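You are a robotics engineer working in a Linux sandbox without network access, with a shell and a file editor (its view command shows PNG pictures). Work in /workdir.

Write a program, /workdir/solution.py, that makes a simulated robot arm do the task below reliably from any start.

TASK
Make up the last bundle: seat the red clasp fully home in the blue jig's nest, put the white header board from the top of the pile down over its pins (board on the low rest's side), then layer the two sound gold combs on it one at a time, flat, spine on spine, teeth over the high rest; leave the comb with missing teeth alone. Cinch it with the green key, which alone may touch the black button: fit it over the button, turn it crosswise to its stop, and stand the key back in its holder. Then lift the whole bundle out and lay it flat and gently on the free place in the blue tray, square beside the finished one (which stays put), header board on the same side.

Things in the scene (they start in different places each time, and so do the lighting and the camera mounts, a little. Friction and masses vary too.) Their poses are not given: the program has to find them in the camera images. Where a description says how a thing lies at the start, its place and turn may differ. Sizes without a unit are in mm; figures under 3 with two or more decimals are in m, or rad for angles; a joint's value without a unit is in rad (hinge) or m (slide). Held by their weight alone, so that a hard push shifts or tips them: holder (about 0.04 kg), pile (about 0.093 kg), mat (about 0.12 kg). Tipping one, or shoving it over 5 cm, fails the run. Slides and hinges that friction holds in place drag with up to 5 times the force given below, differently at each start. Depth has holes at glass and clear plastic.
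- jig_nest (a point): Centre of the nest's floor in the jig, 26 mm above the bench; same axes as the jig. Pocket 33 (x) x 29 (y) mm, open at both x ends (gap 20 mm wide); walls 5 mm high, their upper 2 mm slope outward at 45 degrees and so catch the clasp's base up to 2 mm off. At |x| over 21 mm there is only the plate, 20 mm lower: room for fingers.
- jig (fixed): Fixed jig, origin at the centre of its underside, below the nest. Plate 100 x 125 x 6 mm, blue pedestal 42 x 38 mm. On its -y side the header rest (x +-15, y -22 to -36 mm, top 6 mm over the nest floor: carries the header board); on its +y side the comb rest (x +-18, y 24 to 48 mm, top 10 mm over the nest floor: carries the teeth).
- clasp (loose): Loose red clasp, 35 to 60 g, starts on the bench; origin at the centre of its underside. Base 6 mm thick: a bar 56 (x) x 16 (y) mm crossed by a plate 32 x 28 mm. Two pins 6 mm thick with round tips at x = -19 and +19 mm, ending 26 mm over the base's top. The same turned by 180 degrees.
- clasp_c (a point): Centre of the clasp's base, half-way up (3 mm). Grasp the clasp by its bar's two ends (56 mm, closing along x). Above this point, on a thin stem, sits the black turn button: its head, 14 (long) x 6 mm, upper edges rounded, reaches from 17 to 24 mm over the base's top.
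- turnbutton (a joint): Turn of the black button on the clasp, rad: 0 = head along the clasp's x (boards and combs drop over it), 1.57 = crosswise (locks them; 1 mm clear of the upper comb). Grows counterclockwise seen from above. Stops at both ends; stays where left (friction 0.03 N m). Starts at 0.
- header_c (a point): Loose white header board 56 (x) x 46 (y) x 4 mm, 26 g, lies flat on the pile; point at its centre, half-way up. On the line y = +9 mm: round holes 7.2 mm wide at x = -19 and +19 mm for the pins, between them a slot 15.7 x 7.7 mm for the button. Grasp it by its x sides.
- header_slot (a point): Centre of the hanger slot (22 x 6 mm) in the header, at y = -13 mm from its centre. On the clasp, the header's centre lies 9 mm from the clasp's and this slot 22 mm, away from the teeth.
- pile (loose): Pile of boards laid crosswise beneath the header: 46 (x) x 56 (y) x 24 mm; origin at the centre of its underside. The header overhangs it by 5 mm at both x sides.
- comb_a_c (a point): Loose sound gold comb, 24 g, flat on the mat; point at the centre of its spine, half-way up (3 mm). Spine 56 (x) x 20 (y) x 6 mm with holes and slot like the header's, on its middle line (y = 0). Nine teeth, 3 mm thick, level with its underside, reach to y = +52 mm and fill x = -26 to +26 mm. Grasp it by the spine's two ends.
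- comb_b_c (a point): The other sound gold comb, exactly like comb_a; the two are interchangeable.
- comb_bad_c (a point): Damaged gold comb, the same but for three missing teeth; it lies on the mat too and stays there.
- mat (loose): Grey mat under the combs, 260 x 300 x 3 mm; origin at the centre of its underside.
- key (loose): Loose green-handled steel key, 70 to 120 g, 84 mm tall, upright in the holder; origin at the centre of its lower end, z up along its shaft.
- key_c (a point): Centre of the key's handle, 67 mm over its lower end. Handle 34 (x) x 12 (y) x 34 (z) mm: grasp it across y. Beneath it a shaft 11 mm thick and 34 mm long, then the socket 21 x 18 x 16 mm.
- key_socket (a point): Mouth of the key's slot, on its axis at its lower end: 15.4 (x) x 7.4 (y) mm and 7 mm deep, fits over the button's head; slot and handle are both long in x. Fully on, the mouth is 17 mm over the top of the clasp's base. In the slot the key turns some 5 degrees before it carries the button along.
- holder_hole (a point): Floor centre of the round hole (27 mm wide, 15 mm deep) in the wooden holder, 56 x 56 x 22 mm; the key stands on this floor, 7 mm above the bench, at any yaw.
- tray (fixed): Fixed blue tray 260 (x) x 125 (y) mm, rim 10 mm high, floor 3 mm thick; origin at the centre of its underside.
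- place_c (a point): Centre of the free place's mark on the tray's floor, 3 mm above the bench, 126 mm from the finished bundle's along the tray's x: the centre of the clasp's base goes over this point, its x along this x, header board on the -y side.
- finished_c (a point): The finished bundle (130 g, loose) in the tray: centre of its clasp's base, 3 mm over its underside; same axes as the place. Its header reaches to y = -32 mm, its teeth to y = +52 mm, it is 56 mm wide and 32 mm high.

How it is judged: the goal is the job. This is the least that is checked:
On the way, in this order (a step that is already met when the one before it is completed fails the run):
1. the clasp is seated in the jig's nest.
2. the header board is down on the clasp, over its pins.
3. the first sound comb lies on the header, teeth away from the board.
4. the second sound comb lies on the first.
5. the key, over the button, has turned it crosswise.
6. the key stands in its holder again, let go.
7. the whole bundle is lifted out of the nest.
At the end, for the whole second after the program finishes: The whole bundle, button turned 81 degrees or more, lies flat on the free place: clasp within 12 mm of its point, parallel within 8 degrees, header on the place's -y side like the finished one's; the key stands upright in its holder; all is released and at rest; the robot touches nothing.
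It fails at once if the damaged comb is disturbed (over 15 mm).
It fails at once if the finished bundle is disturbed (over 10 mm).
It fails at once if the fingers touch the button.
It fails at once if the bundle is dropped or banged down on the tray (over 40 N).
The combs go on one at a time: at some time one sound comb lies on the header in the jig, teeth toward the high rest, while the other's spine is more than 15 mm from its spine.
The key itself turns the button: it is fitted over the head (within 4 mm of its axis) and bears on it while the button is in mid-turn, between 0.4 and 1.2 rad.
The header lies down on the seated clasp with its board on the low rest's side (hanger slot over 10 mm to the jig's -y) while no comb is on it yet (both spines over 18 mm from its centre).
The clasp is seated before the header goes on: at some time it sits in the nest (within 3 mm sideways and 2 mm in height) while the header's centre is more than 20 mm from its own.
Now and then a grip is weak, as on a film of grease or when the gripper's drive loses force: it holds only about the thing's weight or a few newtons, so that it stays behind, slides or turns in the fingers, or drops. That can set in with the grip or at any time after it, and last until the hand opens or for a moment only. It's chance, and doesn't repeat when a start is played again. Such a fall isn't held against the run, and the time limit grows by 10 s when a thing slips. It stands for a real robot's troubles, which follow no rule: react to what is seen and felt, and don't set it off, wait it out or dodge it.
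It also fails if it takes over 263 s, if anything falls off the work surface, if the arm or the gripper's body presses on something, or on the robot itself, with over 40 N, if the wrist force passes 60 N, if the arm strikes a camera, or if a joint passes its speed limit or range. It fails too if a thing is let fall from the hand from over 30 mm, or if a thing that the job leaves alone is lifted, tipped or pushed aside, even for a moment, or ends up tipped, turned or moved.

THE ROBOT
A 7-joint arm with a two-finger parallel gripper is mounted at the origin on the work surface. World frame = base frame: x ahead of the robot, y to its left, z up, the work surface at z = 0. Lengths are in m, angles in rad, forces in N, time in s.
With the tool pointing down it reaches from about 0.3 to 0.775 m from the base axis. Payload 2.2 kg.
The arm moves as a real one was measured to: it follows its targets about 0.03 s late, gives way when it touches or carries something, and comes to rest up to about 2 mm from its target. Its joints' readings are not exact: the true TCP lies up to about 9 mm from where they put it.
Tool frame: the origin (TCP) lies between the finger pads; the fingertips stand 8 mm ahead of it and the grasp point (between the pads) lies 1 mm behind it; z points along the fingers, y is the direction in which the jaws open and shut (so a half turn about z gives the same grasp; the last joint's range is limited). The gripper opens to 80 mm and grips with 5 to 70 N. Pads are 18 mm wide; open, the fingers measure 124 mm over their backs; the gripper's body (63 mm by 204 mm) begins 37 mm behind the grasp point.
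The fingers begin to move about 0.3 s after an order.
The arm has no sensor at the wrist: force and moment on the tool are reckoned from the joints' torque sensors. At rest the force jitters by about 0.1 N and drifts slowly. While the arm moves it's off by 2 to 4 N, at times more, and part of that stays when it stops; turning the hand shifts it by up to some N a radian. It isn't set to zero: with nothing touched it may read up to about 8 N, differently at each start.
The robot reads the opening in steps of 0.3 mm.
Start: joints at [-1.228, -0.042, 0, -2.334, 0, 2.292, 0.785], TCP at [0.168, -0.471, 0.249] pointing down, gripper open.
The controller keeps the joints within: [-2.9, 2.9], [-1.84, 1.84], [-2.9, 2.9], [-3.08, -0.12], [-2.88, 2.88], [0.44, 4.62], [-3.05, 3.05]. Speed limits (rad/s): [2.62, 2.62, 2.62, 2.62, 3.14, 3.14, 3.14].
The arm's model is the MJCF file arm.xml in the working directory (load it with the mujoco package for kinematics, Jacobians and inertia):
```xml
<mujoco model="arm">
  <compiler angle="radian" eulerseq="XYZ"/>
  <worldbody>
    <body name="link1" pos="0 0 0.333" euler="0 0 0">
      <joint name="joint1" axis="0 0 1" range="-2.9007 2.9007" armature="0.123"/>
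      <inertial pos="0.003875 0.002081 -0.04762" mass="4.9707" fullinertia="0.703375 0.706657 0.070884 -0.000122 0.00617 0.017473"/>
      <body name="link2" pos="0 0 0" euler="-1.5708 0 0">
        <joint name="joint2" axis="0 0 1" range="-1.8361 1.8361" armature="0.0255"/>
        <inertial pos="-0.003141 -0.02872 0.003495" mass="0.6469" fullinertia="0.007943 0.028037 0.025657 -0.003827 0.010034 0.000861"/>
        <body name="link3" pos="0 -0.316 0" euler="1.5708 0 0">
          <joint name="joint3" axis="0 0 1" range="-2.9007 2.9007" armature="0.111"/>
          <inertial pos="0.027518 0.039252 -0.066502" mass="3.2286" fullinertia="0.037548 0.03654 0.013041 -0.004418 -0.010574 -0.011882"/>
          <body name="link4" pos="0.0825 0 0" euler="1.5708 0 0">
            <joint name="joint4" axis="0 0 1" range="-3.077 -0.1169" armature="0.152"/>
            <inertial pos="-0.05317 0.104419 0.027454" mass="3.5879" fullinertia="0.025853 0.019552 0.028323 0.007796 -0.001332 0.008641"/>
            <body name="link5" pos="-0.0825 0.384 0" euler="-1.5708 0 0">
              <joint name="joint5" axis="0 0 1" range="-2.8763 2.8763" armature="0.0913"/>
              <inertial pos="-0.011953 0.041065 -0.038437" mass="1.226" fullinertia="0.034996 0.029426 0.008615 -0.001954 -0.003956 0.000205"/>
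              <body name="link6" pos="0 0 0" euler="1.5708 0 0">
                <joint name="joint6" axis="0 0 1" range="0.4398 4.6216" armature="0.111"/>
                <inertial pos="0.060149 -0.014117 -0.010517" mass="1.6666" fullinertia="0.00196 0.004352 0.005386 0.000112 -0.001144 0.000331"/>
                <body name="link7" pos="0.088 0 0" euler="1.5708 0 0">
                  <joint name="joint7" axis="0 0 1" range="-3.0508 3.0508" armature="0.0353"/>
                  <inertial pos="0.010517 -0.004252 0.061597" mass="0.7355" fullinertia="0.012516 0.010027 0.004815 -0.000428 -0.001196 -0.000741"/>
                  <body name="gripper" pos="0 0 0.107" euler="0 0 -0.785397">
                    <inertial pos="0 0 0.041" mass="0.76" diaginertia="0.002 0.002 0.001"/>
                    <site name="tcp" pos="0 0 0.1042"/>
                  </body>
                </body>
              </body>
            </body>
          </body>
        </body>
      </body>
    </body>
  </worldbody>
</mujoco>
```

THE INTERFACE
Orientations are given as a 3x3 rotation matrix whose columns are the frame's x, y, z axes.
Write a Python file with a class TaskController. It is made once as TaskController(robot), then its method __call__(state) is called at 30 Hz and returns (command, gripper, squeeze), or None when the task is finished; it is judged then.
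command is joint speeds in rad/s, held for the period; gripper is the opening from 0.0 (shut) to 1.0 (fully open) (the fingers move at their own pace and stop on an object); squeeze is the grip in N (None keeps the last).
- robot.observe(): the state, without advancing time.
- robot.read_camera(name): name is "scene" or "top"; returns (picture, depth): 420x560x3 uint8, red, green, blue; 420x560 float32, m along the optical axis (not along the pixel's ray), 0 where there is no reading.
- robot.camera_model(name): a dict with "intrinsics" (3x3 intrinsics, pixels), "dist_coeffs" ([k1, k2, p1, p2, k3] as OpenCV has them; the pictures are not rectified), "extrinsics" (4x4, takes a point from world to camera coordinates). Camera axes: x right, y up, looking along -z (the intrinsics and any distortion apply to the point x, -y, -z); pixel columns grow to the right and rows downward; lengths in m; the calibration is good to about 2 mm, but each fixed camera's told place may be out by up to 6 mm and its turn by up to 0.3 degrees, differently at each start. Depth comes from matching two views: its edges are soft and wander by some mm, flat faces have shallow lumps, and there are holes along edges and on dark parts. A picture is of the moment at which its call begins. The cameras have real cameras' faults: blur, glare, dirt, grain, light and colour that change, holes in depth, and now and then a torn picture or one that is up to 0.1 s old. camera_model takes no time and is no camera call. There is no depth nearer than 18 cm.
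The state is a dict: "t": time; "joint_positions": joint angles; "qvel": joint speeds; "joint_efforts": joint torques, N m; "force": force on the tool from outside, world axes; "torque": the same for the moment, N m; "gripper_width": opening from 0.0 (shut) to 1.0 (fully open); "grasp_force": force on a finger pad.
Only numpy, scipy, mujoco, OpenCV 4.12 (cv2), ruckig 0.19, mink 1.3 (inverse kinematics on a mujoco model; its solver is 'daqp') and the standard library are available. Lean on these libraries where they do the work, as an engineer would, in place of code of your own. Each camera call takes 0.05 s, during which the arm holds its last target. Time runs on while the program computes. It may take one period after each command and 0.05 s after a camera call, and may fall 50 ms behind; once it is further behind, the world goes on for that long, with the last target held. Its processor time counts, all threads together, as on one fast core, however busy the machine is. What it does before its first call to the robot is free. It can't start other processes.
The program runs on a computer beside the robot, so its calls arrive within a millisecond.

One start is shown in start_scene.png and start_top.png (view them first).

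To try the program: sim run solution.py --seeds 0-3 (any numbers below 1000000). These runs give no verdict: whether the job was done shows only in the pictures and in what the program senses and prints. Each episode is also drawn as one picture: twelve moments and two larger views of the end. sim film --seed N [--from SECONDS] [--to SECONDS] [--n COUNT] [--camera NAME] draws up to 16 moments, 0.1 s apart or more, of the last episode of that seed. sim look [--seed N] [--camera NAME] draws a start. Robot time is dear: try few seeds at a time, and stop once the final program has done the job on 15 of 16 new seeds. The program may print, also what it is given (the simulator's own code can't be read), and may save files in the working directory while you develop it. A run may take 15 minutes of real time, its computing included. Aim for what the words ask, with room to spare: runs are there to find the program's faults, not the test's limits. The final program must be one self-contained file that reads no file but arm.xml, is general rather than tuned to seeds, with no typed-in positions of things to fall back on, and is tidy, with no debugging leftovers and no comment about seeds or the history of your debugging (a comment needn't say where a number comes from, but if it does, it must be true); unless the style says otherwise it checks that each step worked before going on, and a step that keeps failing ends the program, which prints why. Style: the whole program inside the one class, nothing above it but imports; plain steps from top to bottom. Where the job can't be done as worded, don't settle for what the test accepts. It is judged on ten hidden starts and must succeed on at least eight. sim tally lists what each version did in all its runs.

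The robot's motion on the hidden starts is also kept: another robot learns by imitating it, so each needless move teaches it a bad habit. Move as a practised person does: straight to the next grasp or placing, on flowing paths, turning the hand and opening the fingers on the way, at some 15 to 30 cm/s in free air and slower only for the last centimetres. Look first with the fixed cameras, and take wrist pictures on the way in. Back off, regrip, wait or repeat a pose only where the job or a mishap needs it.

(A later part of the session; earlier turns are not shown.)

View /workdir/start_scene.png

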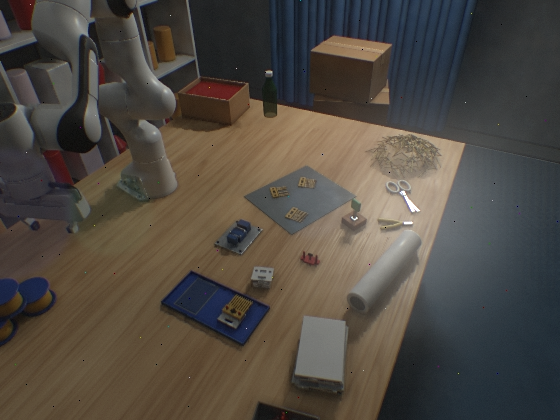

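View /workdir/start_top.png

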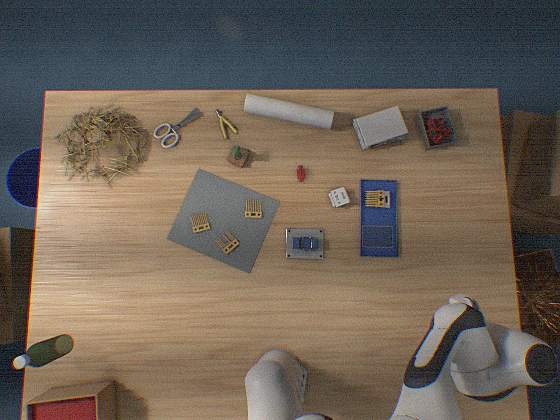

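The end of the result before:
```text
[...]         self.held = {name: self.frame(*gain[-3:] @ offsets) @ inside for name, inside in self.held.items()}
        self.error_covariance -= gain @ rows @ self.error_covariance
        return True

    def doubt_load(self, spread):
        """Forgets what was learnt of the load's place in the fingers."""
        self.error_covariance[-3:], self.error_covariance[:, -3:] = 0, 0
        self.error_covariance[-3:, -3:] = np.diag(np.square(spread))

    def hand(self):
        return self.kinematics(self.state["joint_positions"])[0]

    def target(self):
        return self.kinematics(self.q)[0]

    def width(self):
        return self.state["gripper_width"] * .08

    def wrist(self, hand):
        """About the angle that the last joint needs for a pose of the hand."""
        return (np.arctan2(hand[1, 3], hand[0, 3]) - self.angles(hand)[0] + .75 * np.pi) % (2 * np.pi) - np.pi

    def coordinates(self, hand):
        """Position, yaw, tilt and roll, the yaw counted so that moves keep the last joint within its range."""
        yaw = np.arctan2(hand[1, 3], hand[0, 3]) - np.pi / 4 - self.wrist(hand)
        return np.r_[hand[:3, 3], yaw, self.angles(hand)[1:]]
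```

```bash
cd /workdir && sed -n 1,330p dev/p_vision.py
```

```bash
cd /workdir && sed -n 331,600p dev/p_vision.py; cat dev/p_model.py
```

```bash
cd /workdir && cat dev/wrap.py dev/x_drop.py dev/x_tilt.py; sim tally | tail -30
```

```text

    # ------------------------------------------------------------------ cameras

    def photograph(self, name, count):
        """Picture and depth from several frames, rid of flicker, torn frames and colour fringes."""
        pictures, depths = zip(*[self.robot.read_camera(name) for _ in range(count)])
        small = np.float32([cv2.resize(p, (70, 60), interpolation=cv2.INTER_AREA) for p in pictures])
        small /= small.mean((1, 2), keepdims=True)
        oddness = np.abs(small - np.median(small, 0)).mean((1, 2, 3))
        picture = np.mean([p for p, odd in zip(pictures, oddness) if odd < 2 * np.median(oddness) + .004],
                          0, dtype=np.float32)
        depth = np.sum(depths, 0) / np.maximum(np.count_nonzero(depths, 0), 1)
        return self.defringe(picture, self.cameras[name]["fringe"]), np.float32(depth)

    @staticmethod
    def defringe(picture, fringe):
        """Scales red and blue about the picture's centre so that they meet green."""
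        rows, columns = picture.shape[:2]
        planes = list(cv2.split(picture))
        for i, scale in ((0, 1 + fringe), (2, 1 - fringe)):
            warp = cv2.getRotationMatrix2D(((columns - 1) / 2, (rows - 1) / 2), 0, scale)
            planes[i] = cv2.warpAffine(planes[i], warp, (columns, rows), flags=cv2.INTER_CUBIC,
                                       borderMode=cv2.BORDER_REPLICATE)
        return np.maximum(cv2.merge(planes), 0)

    def set_up_camera(self, name):
        """Takes the first picture, measures the lens's colour fringe and levels the camera on the bench."""
        model = self.robot.camera_model(name)
        camera = self.cameras[name] = {
            "K": model["intrinsics"], "distortion": model["dist_coeffs"], "fringe": 0.,
            "pose": np.linalg.inv(model["extrinsics"]) @ np.diag([1, -1, -1, 1])}
        picture, depth = self.photograph(name, 6)
        v, u = np.indices(depth.shape)

        detail = np.log(picture + 20)
        detail = cv2.GaussianBlur(detail, (0, 0), 1.5) - cv2.GaussianBlur(detail, (0, 0), 4)
        down, right = np.gradient(detail[..., 1])
        outward = right * (u - u.mean()) + down * (v - v.mean())
        terms = np.dstack([outward, detail[..., 1], detail[..., 0] - detail[..., 2]])[40:-40:2, 80:-80:2]
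        terms = terms.reshape(-1, 3)
        camera["fringe"] = np.linalg.lstsq(terms[:, :2], terms[:, 2], rcond=None)[0][0] / 2

        points = self.cloud(name, depth, 4)
        points = points[self.in_reach(points) & (np.abs(points[:, 2]) < .03)]
        terms, flat = np.c_[points[:, :2], np.ones(len(points))], slice(None)
        for tolerance in (.008, .004, .002, .002):
            plane = np.linalg.lstsq(terms[flat], points[flat, 2], rcond=None)[0]
            flat = np.abs(terms @ plane - points[:, 2]) < tolerance
        camera["pose"][:3, :3] = self.frame(tilt=-plane[1], roll=plane[0])[:3, :3] @ camera["pose"][:3, :3]
        camera["pose"][2, 3] -= plane @ [*self.eye(name)[:2], 1]
        camera["first"] = self.defringe(picture, camera["fringe"])
        return camera["first"], depth

    def eye(self, name):
        return self.cameras[name]["pose"][:3, 3].copy()

    def rays(self, name, pixels):
        """World directions through pixels, scaled to unit depth."""
        camera = self.cameras[name]
        flat = cv2.undistortPoints(np.float64(pixels).reshape(-1, 1, 2), camera["K"], camera["distortion"])[:, 0]
        return np.c_[flat, np.ones(len(flat))] @ camera["pose"][:3, :3].T

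    def cloud(self, name, depth, stride=1):
        pixels = np.dstack(np.indices(depth.shape)[::-1])[::stride, ::stride]
        return self.eye(name) + self.rays(name, pixels) * depth[::stride, ::stride].reshape(-1, 1)

    def project(self, name, points):
        camera = self.cameras[name]
        local = self.apply(np.linalg.inv(camera["pose"]), np.reshape(points, (-1, 3)))
        return cv2.projectPoints(local, np.zeros(3), np.zeros(3), camera["K"], camera["distortion"])[0][:, 0]

    @staticmethod
    def in_reach(points):
        radius = np.hypot(points[..., 0], points[..., 1])
        return (radius < .8) & (points[..., 0] > .28) & (np.abs(points[..., 1]) < .58)

    # ------------------------------------------------------------------ finding things roughly

    @staticmethod
    def traits(colour, height):
        """What things are told apart by: height, two hues and brightness."""
        red, green, blue = np.moveaxis(np.log(colour + 12.), -1, 0)
        return np.float32(np.dstack([np.clip(height, -.005, .1) / .03, 1.5 * (red - green), 1.5 * (blue - green),
                                     .7 * green]))

    def template(self, name):
        """The traits of a thing seen from straight above, where it rests at the start."""
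        radius, rest, ground, _ = self.LOOKS[name.rstrip("123")]
        size = 2 * round(radius / self.CELL) + 1
        x, y = (np.indices((3 * size, 3 * size)) - (3 * size - 1) / 2) * self.CELL / 3
        self.arrange(self.with_support(name, self.frame(z=rest)))
        geom, distance, _ = self.cast(np.array([0, 0, 3.]), np.dstack([x, y, x * 0 - 3]).reshape(-1, 3))
        colour = np.float32([self.COLOURS.get(paint, (0, 0, 0)) for _, paint in self.paints] + [self.COLOURS[ground]])[geom]
        height = np.where(geom < 0, 0 if ground == "wood" else .003, 3 - 3 * distance)
        both = cv2.resize(np.c_[colour, height].reshape(*x.shape, 4), (size, size), interpolation=cv2.INTER_AREA)
        return self.traits(cv2.GaussianBlur(both[..., :3], (0, 0), .8), cv2.GaussianBlur(both[..., 3], (0, 0), 1.2))

    def with_support(self, name, pose):
        """A thing together with the pile or holder that it starts on."""
        support = {"header": "pile", "key": "holder"}.get(name)
        return {name: pose, **({support: self.frame(z=-pose[2, 3]) @ pose} if support else {})}

    def lookalikes(self, name, pose):
        """The poses in which a thing covers nearly the same ground: its quarter turns, for header and combs."""
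        middle, count = {"header": (-.009, 4), "comb": (.021, 4)}.get(name.rstrip("123"), (0, 1))
        return [pose @ self.frame(y=middle, yaw=2 * np.pi * i / count) @ self.frame(y=-middle) for i in range(count)]

    def chart(self, picture, depth):
        """The top camera's view redrawn as traits on a grid over the bench."""
        camera = self.cameras["top"]
        to_camera = np.linalg.inv(camera["pose"])
        points = self.grid.copy()
        for share in (1, .5, .5):
            local = self.apply(to_camera, points)
            pixels = np.float32((local @ camera["K"].T)[..., :2] / local[..., 2:])
            seen = cv2.remap(depth, pixels, None, cv2.INTER_NEAREST)
            height = self.eye("top")[2] + (points[..., 2] - self.eye("top")[2]) * seen / local[..., 2]
            height = np.where((seen > 0) & (height < .12), np.maximum(height, -.005), 0)
            points[..., 2] += share * (height - points[..., 2])
        return self.traits(cv2.remap(cv2.GaussianBlur(picture, (0, 0), .6), pixels, None, cv2.INTER_LINEAR), height)

    def candidates(self, name, chart, count, allowed=True):
        """The poses at which a thing's template matches the chart best."""
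        _, rest, _, period = self.LOOKS[name.rstrip("123")]
        template = self.templates[name]
        half = len(template) // 2
        disc = np.float32(np.hypot(*(np.indices(template.shape[:2]) - half)) <= half)
        disc /= disc.sum()
        spread = cv2.filter2D((chart ** 2).sum(2), -1, disc) - (cv2.filter2D(chart, -1, disc) ** 2).sum(2)
        template = template - np.tensordot(disc, template, 2)
        own_spread = np.tensordot(disc, template ** 2, 2).sum()
        spectra = [cv2.dft(plane) for plane in cv2.split(chart)]
        yaws, scores = np.arange(0, period, 12), []
        for yaw in yaws:
            turn = cv2.getRotationMatrix2D((half, half), float(yaw), 1)
            turned = cv2.split(cv2.warpAffine(template * disc[..., None], turn, chart.shape[1::-1]))
            product = sum(cv2.mulSpectrums(s, cv2.dft(t), 0, conjB=True) for s, t in zip(spectra, turned))
            scores.append(np.roll(cv2.idft(product, flags=cv2.DFT_SCALE), (half, half), (0, 1)))
        best = np.max(scores, 0) / np.sqrt(own_spread * (spread + .1 * own_spread))
        best *= self.in_reach(self.grid) & allowed
        found = []
        for _ in range(count):
            cell = np.unravel_index(best.argmax(), best.shape)
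            yaw = yaws[np.argmax([score[cell] for score in scores])]
            found.append(self.frame(*self.grid[cell][:2], rest, np.radians(yaw)))
            self.note("cand", name, best[cell])  # DEV
            best[np.linalg.norm(self.grid - self.grid[cell], axis=2) < .055] = 0
        self.note("next", name, best.max())  # DEV
        return found

    # ------------------------------------------------------------------ measuring things finely

    def patch(self, camera, picture, points, margin=3, backdrop=False):
        """The part of a picture around some points, with nine rays through each of its pixels.

        With `backdrop`, the camera's first picture stands in for the looks of what has not moved since.
        """
        pixels = self.project(camera, points)
        limit = np.array(picture.shape[1::-1])
        low = np.clip(np.floor(pixels.min(0)).astype(int) - margin, 0, limit - 4)
        high = np.clip(np.ceil(pixels.max(0)).astype(int) + margin + 1, low + 4, limit)
        mask = np.zeros((high - low)[::-1], np.uint8)
        cv2.fillConvexPoly(mask, cv2.convexHull(np.int32(np.round(pixels - low))), 1)
        mask = cv2.dilate(mask, cv2.getStructuringElement(cv2.MORPH_ELLIPSE, (2 * margin + 1,) * 2)) > 0
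        pixels = np.argwhere(mask)[:, ::-1] + low
        within = (np.c_[np.arange(9), np.arange(9) * 4 % 9] + .5) / 9 - .5

        def cut(source):
            colour = source[low[1]:high[1], low[0]:high[0]] @ self.MIX
            colour[..., 0] = cv2.GaussianBlur(colour[..., 0], (3, 3), .45)  # brightness is sharper than hue
            return colour[mask]

        return {"eye": self.eye(camera), "mask": mask, "pixels": pixels, "colour": cut(picture),
                "backdrop": cut(self.cameras[camera]["first"]) / 50 if backdrop else np.zeros((len(pixels), 0)),
                "rays": self.rays(camera, pixels[:, None] + within),
                "place": (pixels - pixels.mean(0)) / max(mask.shape)}

    def layers(self, patch, surfaces=None):
        """Draws the arranged model: per pixel, the share of each surface and of its three shading terms."""
        geom, _, normal = self.cast(patch["eye"], patch["rays"])
        surface, mask, count = self.surface[geom], patch["mask"], len(patch["pixels"])
        if surfaces is None:
            surfaces = np.union1d(surface, self.surface[-1:])
        slot = np.arange(len(geom)) // 9 * len(surfaces) + np.searchsorted(surfaces, surface)
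        image = np.zeros((*mask.shape, 4 * len(surfaces)), np.float32)
        image[mask] = np.hstack([np.bincount(slot, weights, count * len(surfaces)).reshape(count, -1)
                                 for weights in (None, *normal.T)])
        terms = np.float64(cv2.GaussianBlur(image, (3, 3), .55)[mask])
        terms /= terms[:, :len(surfaces)].sum(1, keepdims=True)
        still = terms[:, np.nonzero(np.isin(surfaces, self.still_surfaces))[0]].sum(1, keepdims=True)
        return np.c_[terms, patch["place"], still * patch["place"], still * patch["backdrop"]], surfaces

    def align(self, camera, picture, poses, points, reach):
        """The shift across the line of sight, to the nearest pixel, that best lays the poses on the picture."""
        patch = self.patch(camera, picture, points, reach + 1)
        self.arrange(poses)
        terms, _ = self.layers(patch)
        solver = np.linalg.solve(terms.T @ terms + 1e-3 * np.eye(terms.shape[1]), terms.T)

        def misfit(shift):
            u, v = np.clip(patch["pixels"] + shift, 0, np.array(picture.shape[1::-1]) - 1).T
            colour = picture[v, u] @ self.MIX
            return (colour - terms @ (solver @ colour)).var(0).sum() / colour.var(0).sum()

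        shift = min(np.array(list(np.ndindex(2 * reach + 1, 2 * reach + 1))) - reach, key=misfit)
        axes = self.cameras[camera]["pose"][:3, :3]
        return axes[:, :2] @ shift * ((points.mean(0) - patch["eye"]) @ axes[:, 2]) / self.cameras[camera]["K"][0, 0]

    def level_shift(self, name, pose, camera, picture):
        """The move along the bench that roughly lays a thing on its picture."""
        shift = self.align(camera, picture, {name: pose}, self.apply(pose, self.corners[name]), 5)
        ray = pose[:3, 3] - self.eye(camera)
        return self.frame(*(shift - ray * shift[2] / ray[2]))

    def misfit(self, patches, poses):
        """How badly some poses explain the patches, on a logarithmic scale that forgives a few stray pixels."""
        self.arrange(poses)
        errors = []
        for patch in patches:
            terms, _ = self.layers(patch)
            paint = np.linalg.solve(terms.T @ terms + 1e-3 * np.eye(terms.shape[1]), terms.T @ patch["colour"])
            errors.append(np.linalg.norm(patch["colour"] - terms @ paint, axis=1).mean())
        return np.log(errors).mean()

    def fit(self, patches, scene, spread, step, rounds=12):
        """Finds the parameters p for which the poses scene(p) look most like the patches.

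        The colours of all surfaces are solved for as well, so the lighting does not matter.
        Returns p, its covariance and the share of each patch's contrast left unexplained.
        """
        def draw(at, surfaces):
            self.arrange(scene(at))
            return zip(*[self.layers(patch, shown) for patch, shown in zip(patches, surfaces)])

        p, prior, anchor = np.zeros(len(step)), np.diag(1 / np.square(spread)), np.inf
        boost, previous = 1., p.copy()
        for _ in range(rounds):
            if np.abs((p - anchor) / step).max() > .8:
                anchor = p.copy()
                drawn, surfaces = draw(p, [None] * len(patches))
                changes = [[(a - b) / (2 * nudge.sum()) for a, b in
                            zip(next(draw(p + nudge, surfaces)), next(draw(p - nudge, surfaces)))]
                           for nudge in np.diag(step)]
            else:
                drawn, _ = draw(p, surfaces)
            information, pull, misfit = prior.copy(), -prior @ p, []
            for patch, terms, change in zip(patches, drawn, zip(*changes)):
                colour, weight = patch["colour"], np.ones((len(terms), 1))
                for _ in range(3):
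                    weighted = (weight * terms).T
                    inverse = np.linalg.inv(weighted @ terms + 1e-3 * np.eye(terms.shape[1]))
                    paint = inverse @ (weighted @ colour)
                    error = colour - terms @ paint
                    size = (error ** 2).sum(1, keepdims=True)
                    noise = np.percentile(size, 75) + 1
                    weight = 1 / (1 + size / noise)
                slopes = np.array(change) @ paint
                slopes -= terms @ (inverse @ (weighted @ slopes))
                information += np.einsum("apc,bpc->ab", slopes, weight * slopes) / noise
                pull += np.einsum("apc,pc->a", slopes, weight * error) / noise
                misfit.append(np.sqrt(size.mean() / colour.var(0).sum()))
                patch["model"] = terms @ paint  # DEV
            correction = np.linalg.solve(information, pull)
            # Robust weights make the corrections timid, so those that keep their direction are lengthened.
            boost = min(1.6 * boost, 3) if (correction / step) @ (previous / step) > 0 else 1.1
            reach, previous = np.abs(correction / step).max(), correction
            p += correction * min(boost, 2 / max(reach, 1e-9))
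            if reach < .03:
                break
        self.note("fit", patches, p, np.sqrt(np.diag(np.linalg.inv(information))), misfit)  # DEV
        return p, np.linalg.inv(information), np.array(misfit)

    def refine(self, name, guess, camera, picture, shift=np.eye(4)):
        """The pose of a thing that rests as it does at the start, and the misfit. `shift` moves all others."""
        others = {n: shift @ pose for n, pose in self.pose.items()}

        def scene(p):
            return {**others, **self.with_support(name, self.frame(*p[:2]) @ guess @ self.frame(yaw=p[2]))}

        patch = self.patch(camera, picture, self.apply(guess, self.corners[name]))
        p, _, misfit = self.fit([patch], scene, [.01, .01, .3], [.0015, .0015, .05])
        return scene(p)[name], misfit[0]

    def survey(self):
        """Finds every thing and brings the top camera into agreement with the scene camera."""
        top, depth = self.set_up_camera("top")
        side, _ = self.set_up_camera("scene")
        chart = self.first_chart = self.chart(top, depth)
        free = np.ones(chart.shape[:2], bool)
        for names in (["finished"], ["jig"], ["key"], ["header"], ["clasp"], self.COMBS):
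            for name, pose in zip(names, self.candidates(names[0], chart, len(names), free)):
                self.pose.update(self.with_support(name, pose))
                free &= np.linalg.norm(self.grid[..., :2] - pose[:2, 3], axis=2) > .055

        jig, _ = self.refine("jig", self.pose["jig"], "top", top)
        shift = self.level_shift("jig", jig, "scene", side)
        views = [(jig, self.refine("jig", shift @ jig, "scene", side)[0])]
        shift = self.frame(*(views[0][1] - jig)[:2, 3])
        names = ["jig", "header", "clasp", "finished", *self.COMBS]
        for name in names[1:]:
            options = []
            for guess in self.lookalikes(name, self.pose[name]):
                above, misfit = self.refine(name, guess, "top", top)
                aside, other_misfit = self.refine(name, shift @ above, "scene", side, shift)
                options.append((misfit * other_misfit, above, aside))
            self.note("options", name, np.array([o[0] for o in options]))  # DEV
            views.append(min(options, key=lambda option: option[0])[1:])
        above, aside = np.swapaxes(views, 0, 1)
        self.pose = {name: shift @ pose for name, pose in self.pose.items()}

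        # The two views differ by a shift, a turn and a scale, fitted here in complex numbers.
        here, there = above[:, :2, 3] @ [1, 1j], aside[:, :2, 3] @ [1, 1j]
        trust = np.ones(len(names))
        for _ in range(6):
            gain, offset = np.polyfit(here, there, 1, w=np.sqrt(trust))
            trust = 1 / (1 + (np.abs(gain * here + offset - there) / .001) ** 2)
        self.note("agree", (gain * here + offset - there) * 1e3)  # DEV
        camera = self.cameras["top"]["pose"]
        foot = gain * complex(*camera[:2, 3]) + offset
        camera[:3, :3] = self.frame(yaw=np.angle(gain))[:3, :3] @ camera[:3, :3]
        camera[:3, 3] = foot.real, foot.imag, camera[2, 3] * abs(gain)
        for name, pose, other, a, b, share in zip(names, above, aside, gain * here + offset, there, trust / 2):
            point = a + share * (b - a)
            yaw = np.angle((1 - share) * gain * complex(*pose[:2, 0]) + share * complex(*other[:2, 0]))
            self.pose.update(self.with_support(name, self.frame(point.real, point.imag, pose[2, 3], yaw)))

        self.measure_key({"top": top, "scene": side}, depth)
        fullness = {name: self.tooth_fullness(name, top) for name in self.COMBS}
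        self.note("teeth", fullness)  # DEV
        self.sound_combs = sorted(self.COMBS, key=fullness.get)[1:]
```

```text
        places = [self.pose["finished"] @ self.frame(x) for x in (-.126, .126)]
        for camera in self.cameras:
            self.clear_backdrop(camera)
        self.free_place = max(places, key=lambda place: self.blueness(top, self.apply(place, self.corners["comb1"])))

    def clear_backdrop(self, camera):
        """Paints the things that will be moved out of a camera's first picture."""
        picture = self.cameras[camera]["first"]
        covered = np.zeros(picture.shape[:2], np.uint8)
        for name in ["clasp", "header", "key", "holder", *self.sound_combs]:
            patch = self.patch(camera, picture, self.outline({name: self.pose[name]}), 1)
            self.arrange({name: self.pose[name]})
            u, v = patch["pixels"][(self.cast(patch["eye"], patch["rays"])[0] >= 0).reshape(-1, 9).any(1)].T
            covered[v, u] = 1
        covered = cv2.dilate(covered, np.ones((3, 3)))
        filled = cv2.inpaint(np.uint8(np.minimum(picture, 255)), covered, 3, cv2.INPAINT_TELEA)
        self.cameras[camera]["first"] = np.where(covered[..., None], filled, picture)

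    def measure_key(self, pictures, depth):
        """The key and its holder, which stand turned independently of each other."""
        offsets = self.cloud("top", depth) - self.pose["key"][:3, 3]
        handle = offsets[(np.hypot(*offsets.T[:2]) < .04) & (offsets[:, 2] > .06) & (offsets[:, 2] < .1)]
        shift = self.frame(*handle[:, :2].mean(0)) if len(handle) else np.eye(4)
        key, holder = shift @ self.pose["key"], shift @ self.pose["holder"]

        def scene(p):
            return {**self.pose, "key": self.frame(*p[:2]) @ key @ self.frame(yaw=p[2]),
                    "holder": self.frame(*p[:2]) @ holder @ self.frame(yaw=p[3])}

        points = np.vstack([self.apply(key, self.corners["key"]), self.apply(holder, self.corners["holder"])])
        patches = [self.patch(camera, picture, points, 4) for camera, picture in pictures.items()]
        spread, step = [.01, .01, .5, 1], [.0015, .0015, .08, .1]
        p = self.fit(patches, scene, spread, step, 10)[0]
        key, holder = scene(p)["key"], scene(p)["holder"]
        patches = [self.patch(c, picture, self.apply(key, self.corners["key"])) for c, picture in pictures.items()]
        self.pose = scene(self.fit(patches, scene, spread[:3] + [.001], step)[0])

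    def sample(self, picture, points):
        """The top picture's colours at points in space."""
        return cv2.remap(picture, np.float32(self.project("top", points))[None], None, cv2.INTER_LINEAR)[0]

    def blueness(self, picture, points):
        red, _, blue = np.median(self.sample(picture, points), 0)
        return (blue - red) / (blue + red)

    def tooth_fullness(self, name, picture):
        """How gold a comb's three faintest teeth are, compared with its other six."""
        x, y = np.meshgrid(np.r_[np.linspace(-.0243, .0243, 9), -.033, .033], np.linspace(.017, .047, 16))
        colours = self.sample(picture, self.apply(self.pose[name], np.dstack([x, y, 0 * x + .003])))
        gold = (colours @ [.5, .5, -1]).reshape(x.shape).mean(0)
        teeth = np.sort(gold[:9]) - gold[9:].min()
        return teeth[:3].mean() / teeth[3:].mean()

    # ------------------------------------------------------------------ watching the work

    def glance(self):
        """A scene picture of the resting arm, and the two directions across its line of sight to the hand."""
        self.state = self.robot.observe()
        picture, _ = self.photograph("scene", 3)
        self.note("look", picture)  # DEV
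        sight = self.hand()[:3, 3] - self.eye("scene")
        right = np.cross(sight, [0, 0, 1])
        across = np.array([right, np.cross(right, sight)])
        return picture, across / np.linalg.norm(across, axis=1, keepdims=True)

    def fingers(self, hand):
        return {name: pose for name, pose in self.hand_bodies(hand, self.width()).items() if name != "hand"}

    def measure_fingers(self):
        """Two directions, and how far the empty fingers are seen along them from where they are thought to be."""
        picture, across = self.glance()
        hand = self.hand()

        def scene(shift):
            return {**self.pose, **self.hand_bodies(self.frame(*shift @ across) @ hand, self.width())}

        rough = across @ self.align("scene", picture, self.hand_bodies(hand, self.width()),
                                    self.outline(self.fingers(hand)), 6)
        patches = [self.patch("scene", picture, self.outline(self.fingers(hand)), 7, backdrop=True)]
        along = across @ hand[:3, 0]
        rough = min((start + step * along for start in (rough, 0 * rough) for step in np.arange(-.015, .016, .003)),
                    key=lambda shift: self.misfit(patches, scene(shift)))
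        outline = self.outline(self.fingers(self.frame(*rough @ across) @ hand))
        patches = [self.patch("scene", picture, outline, backdrop=True)]
        return across, rough + self.fit(patches, lambda p: scene(rough + p), [.005] * 2, [.0015] * 2)[0]

    def measure_load(self, proof):
        """Returns two directions, how far along them the load is seen from where it is thought to be and from its
        place in the fingers, and its turn in them. A slip is believed if it lowers the misfit by `proof`.
        """
        picture, across = self.glance()
        (name, inside), hand = next(iter(self.held.items())), self.hand()
        pivot = self.apply(inside, np.array([0, 0, .07 if name == "key" else .003]))

        def swung(tilt):
            return self.frame(*pivot, tilt=tilt) @ self.frame(*-pivot) @ inside

        def scene(p):
            return {**self.pose, **self.hand_bodies(self.frame(*p[:2] @ across) @ hand, self.width()),
                    name: self.frame(*p[2:4] @ across) @ hand @ swung(p[4])}

        def around(*sightings):
            points = [self.outline({**self.fingers(hand), name: scene(p)[name]}) for p in sightings]
            return [self.patch("scene", picture, np.vstack(points), backdrop=True)]

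        def settle(start, freedom):
            return start + self.fit(around(start), lambda p: scene(start + p), [.005] * 4 + [freedom],
                                    [.0015] * 4 + [.05])[0]

        seen = settle(np.zeros(5), 1e-6)
        slides = [across @ hand[:3, :3] @ [0, y, z] for y, z in
                  ((.006, 0), (-.006, 0), (0, .006), (0, -.006), (0, .012), (0, -.012))]
        rivals = [seen + [0, 0, *slide, 0] for slide in slides]
        swings = np.radians([8, 16, 25, 35] if name == "key" else [12, 25, 42, 60, 80])
        rivals += [np.r_[seen[:2], seen[:2], tilt] for tilt in [*swings, *-swings]]
        patches = around(*rivals)
        misfits = [self.misfit(patches, scene(p)) for p in rivals]
        self.note("load", name, seen * 1e3, self.misfit(patches, scene(seen)) - min(misfits))  # DEV
        if min(misfits) < self.misfit(patches, scene(seen)) + .05 - proof:
            rival = settle(rivals[np.argmin(misfits)], .3)
            if abs(rival[4]) < .14:
                rival = settle(rival * [1, 1, 1, 1, 0], 1e-6)
            patches = around(seen, rival)
            lead = self.misfit(patches, scene(seen)) - self.misfit(patches, scene(rival))
            self.note("rival", rival * [1e3, 1e3, 1e3, 1e3, 57.3], lead)  # DEV
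            if lead > (proof if abs(rival[4]) > .3 else .06):
                seen = rival
        tilt = seen[4] if abs(seen[4]) > .01 else 0
        self.held[name] = swung(tilt)
        return across, seen[2:4], seen[2:4] - seen[:2], tilt

    def measure_holder(self, pictures):
        """Finds the light holder again, which the key may have dragged along."""
        holder = self.pose["holder"]
        rest = {**self.pose, **self.hand_bodies(self.hand(), self.width()),
                **{name: self.hand() @ inside for name, inside in self.held.items()}}

        def scene(p):
            return {**rest, "holder": self.frame(*p[:2]) @ holder @ self.frame(yaw=p[2])}

        patches = [self.patch(camera, picture, self.outline({"holder": holder}), 7, backdrop=True)
                   for camera, picture in pictures.items()]
        starts = [np.array([x - 2, y - 2, 0]) * .007 for x, y in np.ndindex(5, 5)]
        start = min(starts, key=lambda p: self.misfit(patches, scene(p)))
        p = start + self.fit(patches, lambda p: scene(start + p), [.01, .01, .5], [.0015, .0015, .06])[0]
        self.note("holder", p * [1e3, 1e3, 57])  # DEV
        self.pose["holder"] = scene(p)["holder"]

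    def measure_laid(self, names):
        """The poses of a group of things that has just been laid down."""
        picture, _ = self.glance()
        centre = self.pose[names[0]]

        def group(p):
            move = self.frame(*p[:2], self.free_place[2, 3] - centre[2, 3]) @ centre @ self.frame(0, 0, 0, *p[2:])
            return {name: move @ np.linalg.inv(centre) @ self.pose[name] for name in names}

        rest = {name: pose for name, pose in self.pose.items() if name not in names}
        rest.update(self.hand_bodies(self.hand(), self.width()))
        patches = [self.patch("scene", picture, self.outline(group(np.zeros(4))), 5, backdrop=True)]

        def misfit(p):
            return self.misfit(patches, {**rest, **group(p)})

        def settle(start):
            return start + self.fit(patches, lambda p: {**rest, **group(start + p)}, [.01, .01, .2, .2],
                                    [.0015, .0015, .04, .05])[0]

        starts = [np.array([x, y, 0, 0]) for x in (-.01, 0, .01) for y in (-.012, -.006, .006, .012)]
        p = min(settle(np.zeros(4)), settle(min(starts, key=misfit)), key=misfit)
        self.note("laid", (np.linalg.inv(self.free_place) @ group(p)["clasp"])[:3, 3] * 1e3, np.degrees(p[2:]), self.misfit(patches, rest) - misfit(p))  # DEV
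        if self.misfit(patches, rest) - misfit(p) < .3:
            raise self.Mishap("the bundle is not where it was laid")
        return group(p)

    def find_again(self, names, lost_at):
        """The poses of a thing, or a locked group, that has left the hand near `lost_at`, however it now lies."""
        name, last = names[0], self.pose[names[0]]
        parts = {n: np.linalg.inv(last) @ self.pose.pop(n) for n in names}
        paint, middle, rests = self.FALLS["bundle" if len(names) > 1 else name.rstrip("123")]
        middle, rests = np.divide(middle, 1000), [self.frame(0, 0, 0, 0, *rest) for rest in np.radians(rests)]
        top, depth = self.photograph("top", 5)
        side, _ = self.photograph("scene", 5)
        if name == "key":
            self.measure_holder({"top": top, "scene": side})
        self.note("again", names, lost_at, last, parts, dict(self.pose), self.origin, self.nest, self.first_chart)  # DEV

        def scene(pose):
            return {**self.pose, **{n: pose @ part for n, part in parts.items()}}

        def patches_around(points, margin):
            return [self.patch(camera, picture, points, margin, backdrop=True)
                    for camera, picture in (("top", top), ("scene", side))]

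        def settle(guess, freedom):
            def moved(p):
                return self.frame(*self.apply(guess, middle) + p[:3], *p[3:]) @ self.frame(
                    *-self.apply(guess, middle)) @ guess

            close = patches_around(self.outline({n: guess @ part for n, part in parts.items()}), 4)
            return moved(self.fit(close, lambda p: scene(moved(p)), [.01, .01, .01 * freedom, .4] + [.3 * freedom] * 2,
                                  [.0015] * 3 + [.06] * 3)[0])

        guesses = [self.origin, last, self.frame(z=self.origin[2, 3] - last[2, 3]) @ last]
        if name == "key":
            guesses.append(self.frame(*self.pose["holder"][:2, 3], .007, self.angles(last)[0]))
        guesses = [guess for guess in guesses if np.hypot(*(guess[:2, 3] - lost_at[:2])) < .06]
        spot = self.new_spot(self.chart(top, depth), paint, lost_at)
        if spot is not None:
            falls = [self.frame(*spot, yaw) @ rest @ self.frame(*-middle)
                     for rest in rests for yaw in np.radians(np.arange(0, 360, 12))]
            falls = [self.frame(z=max(-self.outline({name: fall})[:, 2].min(), 0)) @ fall for fall in falls]
            patches = patches_around(np.vstack([self.outline({names[-1]: fall}) for fall in falls]), 3)
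            guesses += sorted(falls, key=lambda fall: self.misfit(patches, scene(fall)))[:6]
        found = [settle(guess, 1) for guess in guesses or [last]]
        patches = patches_around(np.vstack([self.outline({n: pose @ parts[n] for n in names}) for pose in found]), 4)
        for _ in range(2):
            pose = min(found, key=lambda pose: self.misfit(patches, scene(pose)))
            found = [settle(guess, 1) for guess in self.lookalikes(name, pose)]

        # A thing that is nearly flat on one of its sides is taken to be flat.
        rest = max(rests, key=lambda rest: rest[2, :3] @ pose[2, :3])
        if rest[2, :3] @ pose[2, :3] > np.cos(.14):
            level = self.frame(*self.apply(pose, middle), self.angles(pose @ rest.T)[0])
            pose = settle(level @ rest @ self.frame(*-middle), 1e-4)
        evidence = self.misfit(patches, self.pose) - self.misfit(patches, scene(pose))
        self.note("found", name, spot, pose[:3, 3] * 1e3, np.degrees(self.angles(pose)), evidence)  # DEV
        if evidence < .05 or not self.in_reach(pose[:3, 3]):
            raise self.Failed(f"the {name} is not to be seen within reach")
        return {n: pose @ part for n, part in parts.items()}

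    def new_spot(self, chart, paint, near):
        """The middle of the largest patch of a colour that is new since the start and is no known thing's."""
        chart = chart - np.median((chart - self.first_chart)[::4, ::4], (0, 1))
        hue = self.traits(np.array(self.COLOURS[paint]), 0)[0, 0, 1:3]
        wood = self.traits(np.array(self.COLOURS["wood"]), 0)[0, 0, 1:3]
        hues = chart[..., 1:3] - np.median(self.first_chart[..., 1:3], (0, 1)) + wood
        new = np.linalg.norm(chart - self.first_chart, axis=2) > .2
        new &= np.linalg.norm(hues - hue, axis=2) < .65 * np.linalg.norm(wood - hue)
        new &= np.linalg.norm(self.grid[..., :2] - near[:2], axis=2) < .2
        if new.any():
            self.arrange(self.pose)
            around = cv2.dilate(np.uint8(new), np.ones((3, 3))) > 0
            geom, distance, _ = self.cast(np.r_[near[:2], 3], self.grid[around] - np.r_[near[:2], 3])
            known = np.full(new.shape, -1.)
            known[around] = np.where(geom < 0, -1, 3 - 3 * distance)
            new &= chart[..., 0] * .03 > cv2.dilate(known, np.ones((3, 3))) + .003
        count, labels = cv2.connectedComponents(cv2.dilate(np.uint8(new), np.ones((3, 3))))
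        sizes = np.bincount(labels[new], minlength=count)
        if sizes.max() < 25:
            return None
        cells = new & (labels == sizes.argmax())
        return np.r_[self.grid[cells][:, :2].mean(0), np.median(chart[cells][:, 0]) * .03]

    # ------------------------------------------------------------------ model of the things

    @staticmethod
    def shapes():
        """Per body: (paint, shape, centre, full size, roll), in mm and degrees."""
        def box(paint, x, y, z, roll=0):
            low, high = np.array([(-v / 2, v / 2) if np.isscalar(v) else sorted(v) for v in (x, y, z)]).T
            return paint, "box", (low + high) / 2, high - low, roll

        def rod(paint, x, y, width, z):
            return paint, "cylinder", (x, y, np.mean(z)), (width, z[1] - z[0], 0), 0

        def holes(z):
            return [box("hole", 15.7, 7.7, (z - 1, z + .05))] + [
                rod("hole", x, 0, 7.2, (z - 1, z + .05)) for x in (-19, 19)]

        def clasp(head):
            return [box("red", 56, 16, (0, 6)), box("red", 32, 28, (0, 6)),
                    rod("red", -19, 0, 6, (6, 31)), rod("red", 19, 0, 6, (6, 31)),
                    rod("black", 0, 0, 4, (6, 23)), box("black", *head, (23, 30))]

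        def header(z):
            return [box("white", 56, (-32, 14), (z, z + 4)),
                    box("hole", 22, (-25, -19), (z + 3, z + 4.05))] + holes(z + 4)

        def comb(z):
            return [box("gold", 56, 20, (z, z + 6)), box("teeth", 52, (10, 52), (z, z + 3))] + holes(z + 6)

        def finger(side):
            return [box("black", (0, side * 9), 15.5, (-5.8, 9.6)),
                    box("tip", (side * 9, side * 14.7), 14.7, (-6.5, 9.6)),
                    box("finger", (side * 15.8, side * 23.7), 20, (10, 46), side * 22)]

        corners = [(a, b) for a in (-1, 1) for b in (-1, 1)]
        return {
            "jig": [box("steel", 100, (-59.5, 65.5), (0, 6)), box("blue", 42, 38, (6, 26)),
                    box("blue", 30, (-36, -22), (6, 32)), box("blue", 36, (24, 48), (6, 36))]
                   + [box("wall", 42, (b * 17, b * 19), (26, 29)) for b in (-1, 1)]
                   + [box("slope", 35, (b * 14.5, b * 17), (26, 30.5)) for b in (-1, 1)]
                   + [box("slope", (a * 16.5, a * 19), (b * 10, b * 14.5), (26, 30.5)) for a, b in corners]
                   + [rod("black", a * 41, 3 + b * 53.3, 8, (6, 7)) for a, b in corners],
            "clasp": clasp((14, 6)),
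            "header": header(0),
            "pile": [box("white", 46, (-37, 19), (0, 24))],
            "comb1": comb(0), "comb2": comb(0), "comb3": comb(0),
            "key": [box("steel", 21, 18, (0, 16)), rod("steel", 0, 0, 11, (16, 50)),
                    box("green", 34, 12, (50, 84))],
            "holder": [box("brown", 56, 56, (0, 22)), rod("hole", 0, 0, 27, (21, 22.05))],
            "finished": clasp((6, 14)) + header(6) + comb(10) + comb(16),
            "finger+": finger(1), "finger-": finger(-1),
            "hand": [box("body", 204, 34, (41.2, 50)), box("body", 204, 46, (50, 70)),
                     box("body", 204, 56, (70, 105)), rod("body", 0, 0, 90, (105, 220))],
        }

    def build_world(self):
        """Compiles the shapes into a model with one freely placed body per thing."""
        xml, self.paints = "", []
        for name, shapes in self.shapes().items():
            xml += f'<body name="{name}" mocap="true">'
            for paint, shape, centre, size, roll in shapes:
                xml += '<geom type="{}" pos="{} {} {}" size="{} {} {}" euler="0 {} 0"/>'.format(
                    shape, *np.divide(centre, 1000), *np.divide(size, 2000), roll)
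                self.paints.append((name, paint))
            xml += "</body>"
        self.world = mujoco.MjModel.from_xml_string(f"<mujoco><worldbody>{xml}</worldbody></mujoco>")
        self.world_data = mujoco.MjData(self.world)
        self.surface = np.array([self.paints.index(p) for p in self.paints] + [len(self.paints)])
        self.geoms = {name: [g for g, p in enumerate(self.paints) if p[0] == name] for name in self.shapes()}
        self.still_surfaces = self.surface[[-1] + self.geoms["jig"] + self.geoms["finished"]]
        signs = np.array(list(np.ndindex(2, 2, 2))) * 2 - 1
        boxes = [centre + Rotation.from_quat(np.roll(turn, -1)).apply(signs * half) for centre, turn, half
                 in zip(self.world.geom_pos, self.world.geom_quat, self.world.geom_aabb[:, 3:])]
        self.corners = {name: np.vstack([boxes[g] for g in geoms]) for name, geoms in self.geoms.items()}

    def arrange(self, poses):
        """Puts the named bodies at their poses and all others out of sight."""
        for i, name in enumerate(self.geoms):
            if name in poses:
                self.world_data.mocap_pos[i] = poses[name][:3, 3]
                mujoco.mju_mat2Quat(self.world_data.mocap_quat[i], poses[name][:3, :3].ravel())
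            else:
                self.world_data.mocap_pos[i] = 0, 0, 50
        mujoco.mj_kinematics(self.world, self.world_data)

    def cast(self, eye, rays):
        """The geom (-1 for none), distance and surface normal that each ray meets."""
        geom, distance, normal = np.zeros(len(rays), np.int32), np.zeros(len(rays)), np.zeros(rays.size)
        mujoco.mj_multiRay(self.world, self.world_data, eye, rays.ravel(), None, True, -1,
                           geom, distance, normal, len(rays), 5.0)
        return geom, distance, normal.reshape(-1, 3)

    def gap(self, movers, others):
        """The least room between two sets of bodies, up to 2 cm, by separating axes of their boxes."""
        self.arrange({**others, **movers})
        a, b = (np.concatenate([self.geoms[name] for name in group]) for group in (movers, others))
        centre, radius = self.world_data.geom_xpos, self.world.geom_rbound
        i, j = np.nonzero(np.linalg.norm(centre[a, None] - centre[b], axis=2) - radius[a, None] - radius[b] < .02)
        a, b = a[i], b[j]
        sides = self.world_data.geom_xmat.reshape(-1, 3, 3).transpose(0, 2, 1)
        halves = sides * self.world.geom_aabb[:, 3:, None]
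        axes = np.hstack([sides[a], sides[b], np.cross(sides[a, :, None], sides[b, None]).reshape(-1, 9, 3)])
        axes /= np.linalg.norm(axes, axis=2, keepdims=True) + 1e-9
        apart = np.abs(np.einsum("nak,nk->na", axes, centre[a] - centre[b]))
        extent = np.abs(np.einsum("nak,nsk->nas", axes, np.hstack([halves[a], halves[b]]))).sum(2)
        return (apart - extent).max(1).min(initial=.02)

    def outline(self, poses):
        """The corners of some bodies, in the world."""
        return np.vstack([self.apply(pose, self.corners[name]) for name, pose in poses.items()])

    def hand_bodies(self, hand, width):
        return {"hand": hand, "finger+": hand @ self.frame(width / 2), "finger-": hand @ self.frame(-width / 2)}

    @staticmethod
    def frame(x=0., y=0., z=0., yaw=0., tilt=0., roll=0.):
        """A shift, then turns about z (yaw), x (tilt) and y (roll)."""
        pose = np.eye(4)
        pose[:3, :3] = Rotation.from_euler("ZXY", [yaw, tilt, roll]).as_matrix()
        pose[:3, 3] = x, y, z
        return pose

    def turned(self, pose, centre, yaw):
        """A pose turned about the upright axis through another."""
        return self.frame(*centre[:3, 3], yaw) @ self.frame(*-centre[:3, 3]) @ pose

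    @staticmethod
    def lies_at(pose, goal, distance, angle):
        miss = np.linalg.inv(goal) @ pose
        return np.linalg.norm(miss[:3, 3]) < distance and Rotation.from_matrix(miss[:3, :3]).magnitude() < angle

    @staticmethod
    def angles(pose):
        """Yaw, tilt and roll of a pose whose x axis is not upright."""
        return np.array([np.arctan2(pose[1, 0], pose[0, 0]), np.arctan2(pose[2, 1], pose[2, 2]),
                         -np.arcsin(np.clip(pose[2, 0], -1, 1))])

    @staticmethod
    def apply(pose, points):
        return points @ pose[:3, :3].T + pose[:3, 3]
```

```text


import pickle, os, copy, traceback
np.set_printoptions(precision=2, suppress=True, linewidth=200)
Base = TaskController
class TaskController(Base):
    def __init__(s, robot):
        s.log = []; s.ev = []; s.shots = []; s.quiet = False
        super().__init__(robot)
    def photograph(s, name, count):
        p, d = super().photograph(name, count)
        if count > 3: s.shots.append((s.state['t'], name, p.astype('f2'), (d*1e4).clip(0,65000).astype('u2')))
        return p, d
    def snap(s, tag, pic):
        s.ev.append((tag, s.state['t'], dict(pic=pic.astype('f2'), hand=s.hand(), width=s.width(), pose=copy.deepcopy(s.pose), held=copy.deepcopy(s.held), nest=s.nest.copy(), state=s.state, error=s.error.copy(), cov=s.error_covariance.copy())))
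    def note(s, tag, *a):
        t = s.state['t']
        if tag == 'look': return s.snap(a[1] if len(a) > 1 else tag, a[0])
        if tag == 'fit':
            return s.ev.append((tag, t, [{k: p[k] for k in ('mask', 'colour', 'model')} for p in a[0]], *a[1:]))
        s.ev.append((tag, t, *a))
        if tag in getattr(s,'SNAP',()): s.snap(tag, Base.photograph(s,'scene',3)[0])
        if tag not in ('cand', 'next', 'turn', 'travel', 'again', 'options', 'closed', 'teeth', 'press', 'learn', 'load', 'agree', 'grip') and not s.quiet:
            print('%.2f' % t, tag, *[round(float(x), 4) if isinstance(x, float) else {k: round(float(v), 2) for k, v in x.items()} if isinstance(x, dict) else x for x in a])
    def __call__(s, st):
        try: r = super().__call__(st)
        except Exception:
            print(traceback.format_exc()); r = None
        s.log.append((st, s.hand(), s.target(), s.opening, list(s.held)))
        if r is None:
            i = int(abs(s.robot.camera_model('top')['extrinsics'][0][3]) * 1e7); print('id', i)
            pickle.dump(dict(log=s.log, ev=s.ev, cams=s.cameras), open('/workdir/data/g%d.pkl' % i, 'wb'))
            pickle.dump(s.shots[:28], open('/workdir/data/h%d.pkl' % i, 'wb'))
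        return r
    def drive(s,hand,settle=True,watch=True):
        done=s.__dict__.setdefault('dropped',set());k=tuple(s.held)
        if k and k not in done and s.airborne:
            if getattr(s,'dk',None)!=k: s.dk=k;s.dd=np.random.uniform(.01,.15)
            if np.hypot(*(s.hand()-s.origin)[:2,3])>s.dd:
                done.add(k);s.force_open=s.state['t']+.12;print('DROP',k,s.state['t'],s.hand()[:3,3])
        return super().drive(hand,settle,watch)
    _call=__call__
    def __call__(s,st):
        r=s._call(st)
        if r is not None and st['t']<getattr(s,'force_open',0): r=(r[0],1.,r[2])
        return r
    def grasp(s,names,hand,span,opening):
        done=s.__dict__.setdefault('done',[]);k=tuple(names)
        if k in done or len(k)>1: return (yield from super().grasp(names,hand,span,opening))
        a=np.radians([22,-25,35,50,5][len(done)]);done.append(k);P=s.pose[names[0]]
        if names[0]!='key': a*=np.sign(hand[:3,0]@P[:3,0])
        T=s.frame(z=-.006,tilt=a)@s.frame(z=.006);h=s.frame(z=.003*abs(np.sin(a))*(names[0]!='key'))@hand@T
        yield from super().grasp(names,h,span,opening)
        s.held={names[0]:np.linalg.inv(hand)@P};print('TILT',k,np.degrees(a))
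versions 1-4: 15 runs
version 5, dev/try.py: 1 runs, on seeds 3; peak wrist force 11 N, highest fall 0 mm, largest shift of a thing to be left alone 0 mm
version 6, dev/try.py: 1 runs, on seeds 10; peak wrist force 5 N, highest fall 0 mm, largest shift of a thing to be left alone 0 mm
version 7, dev/try.py: 2 runs, on seeds 3-4; peak wrist force 17 N, highest fall 0 mm, largest shift of a thing to be left alone 0 mm
version 8, dev/try.py: 1 runs, on seeds 10; peak wrist force 13 N, highest fall 0 mm, largest shift of a thing to be left alone 0 mm
version 9, dev/try.py: 4 runs, on seeds 0-3; peak wrist force 11 N, highest fall 4 mm, largest shift of a thing to be left alone 0 mm
version 10, dev/try.py: 6 runs, on seeds 1,5-9; peak wrist force 14 N, highest fall 0 mm, largest shift of a thing to be left alone 0 mm
version 11, dev/try.py: 2 runs, on seeds 11-12; peak wrist force 24 N, highest fall 13 mm, largest shift of a thing to be left alone 0 mm
version 12, dev/try.py: 2 runs, on seeds 11-12; peak wrist force 12 N, highest fall 37 mm, largest shift of a thing to be left alone 0 mm
version 13, dev/try.py: 1 runs, on seeds 11; peak wrist force 8 N, highest fall 14 mm, largest shift of a thing to be left alone 0 mm
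version 14, dev/try.py: 2 runs, on seeds 13-14; peak wrist force 24 N, highest fall 18 mm, largest shift of a thing to be left alone 6 mm
version 15, dev/try.py: 2 runs, on seeds 11,15; peak wrist force 12 N, highest fall 53 mm, largest shift of a thing to be left alone 0 mm
version 16, dev/try.py: 1 runs, on seeds 14; peak wrist force 5 N, highest fall 14 mm, largest shift of a thing to be left alone 0 mm
The program as it stands hasn't run.
```

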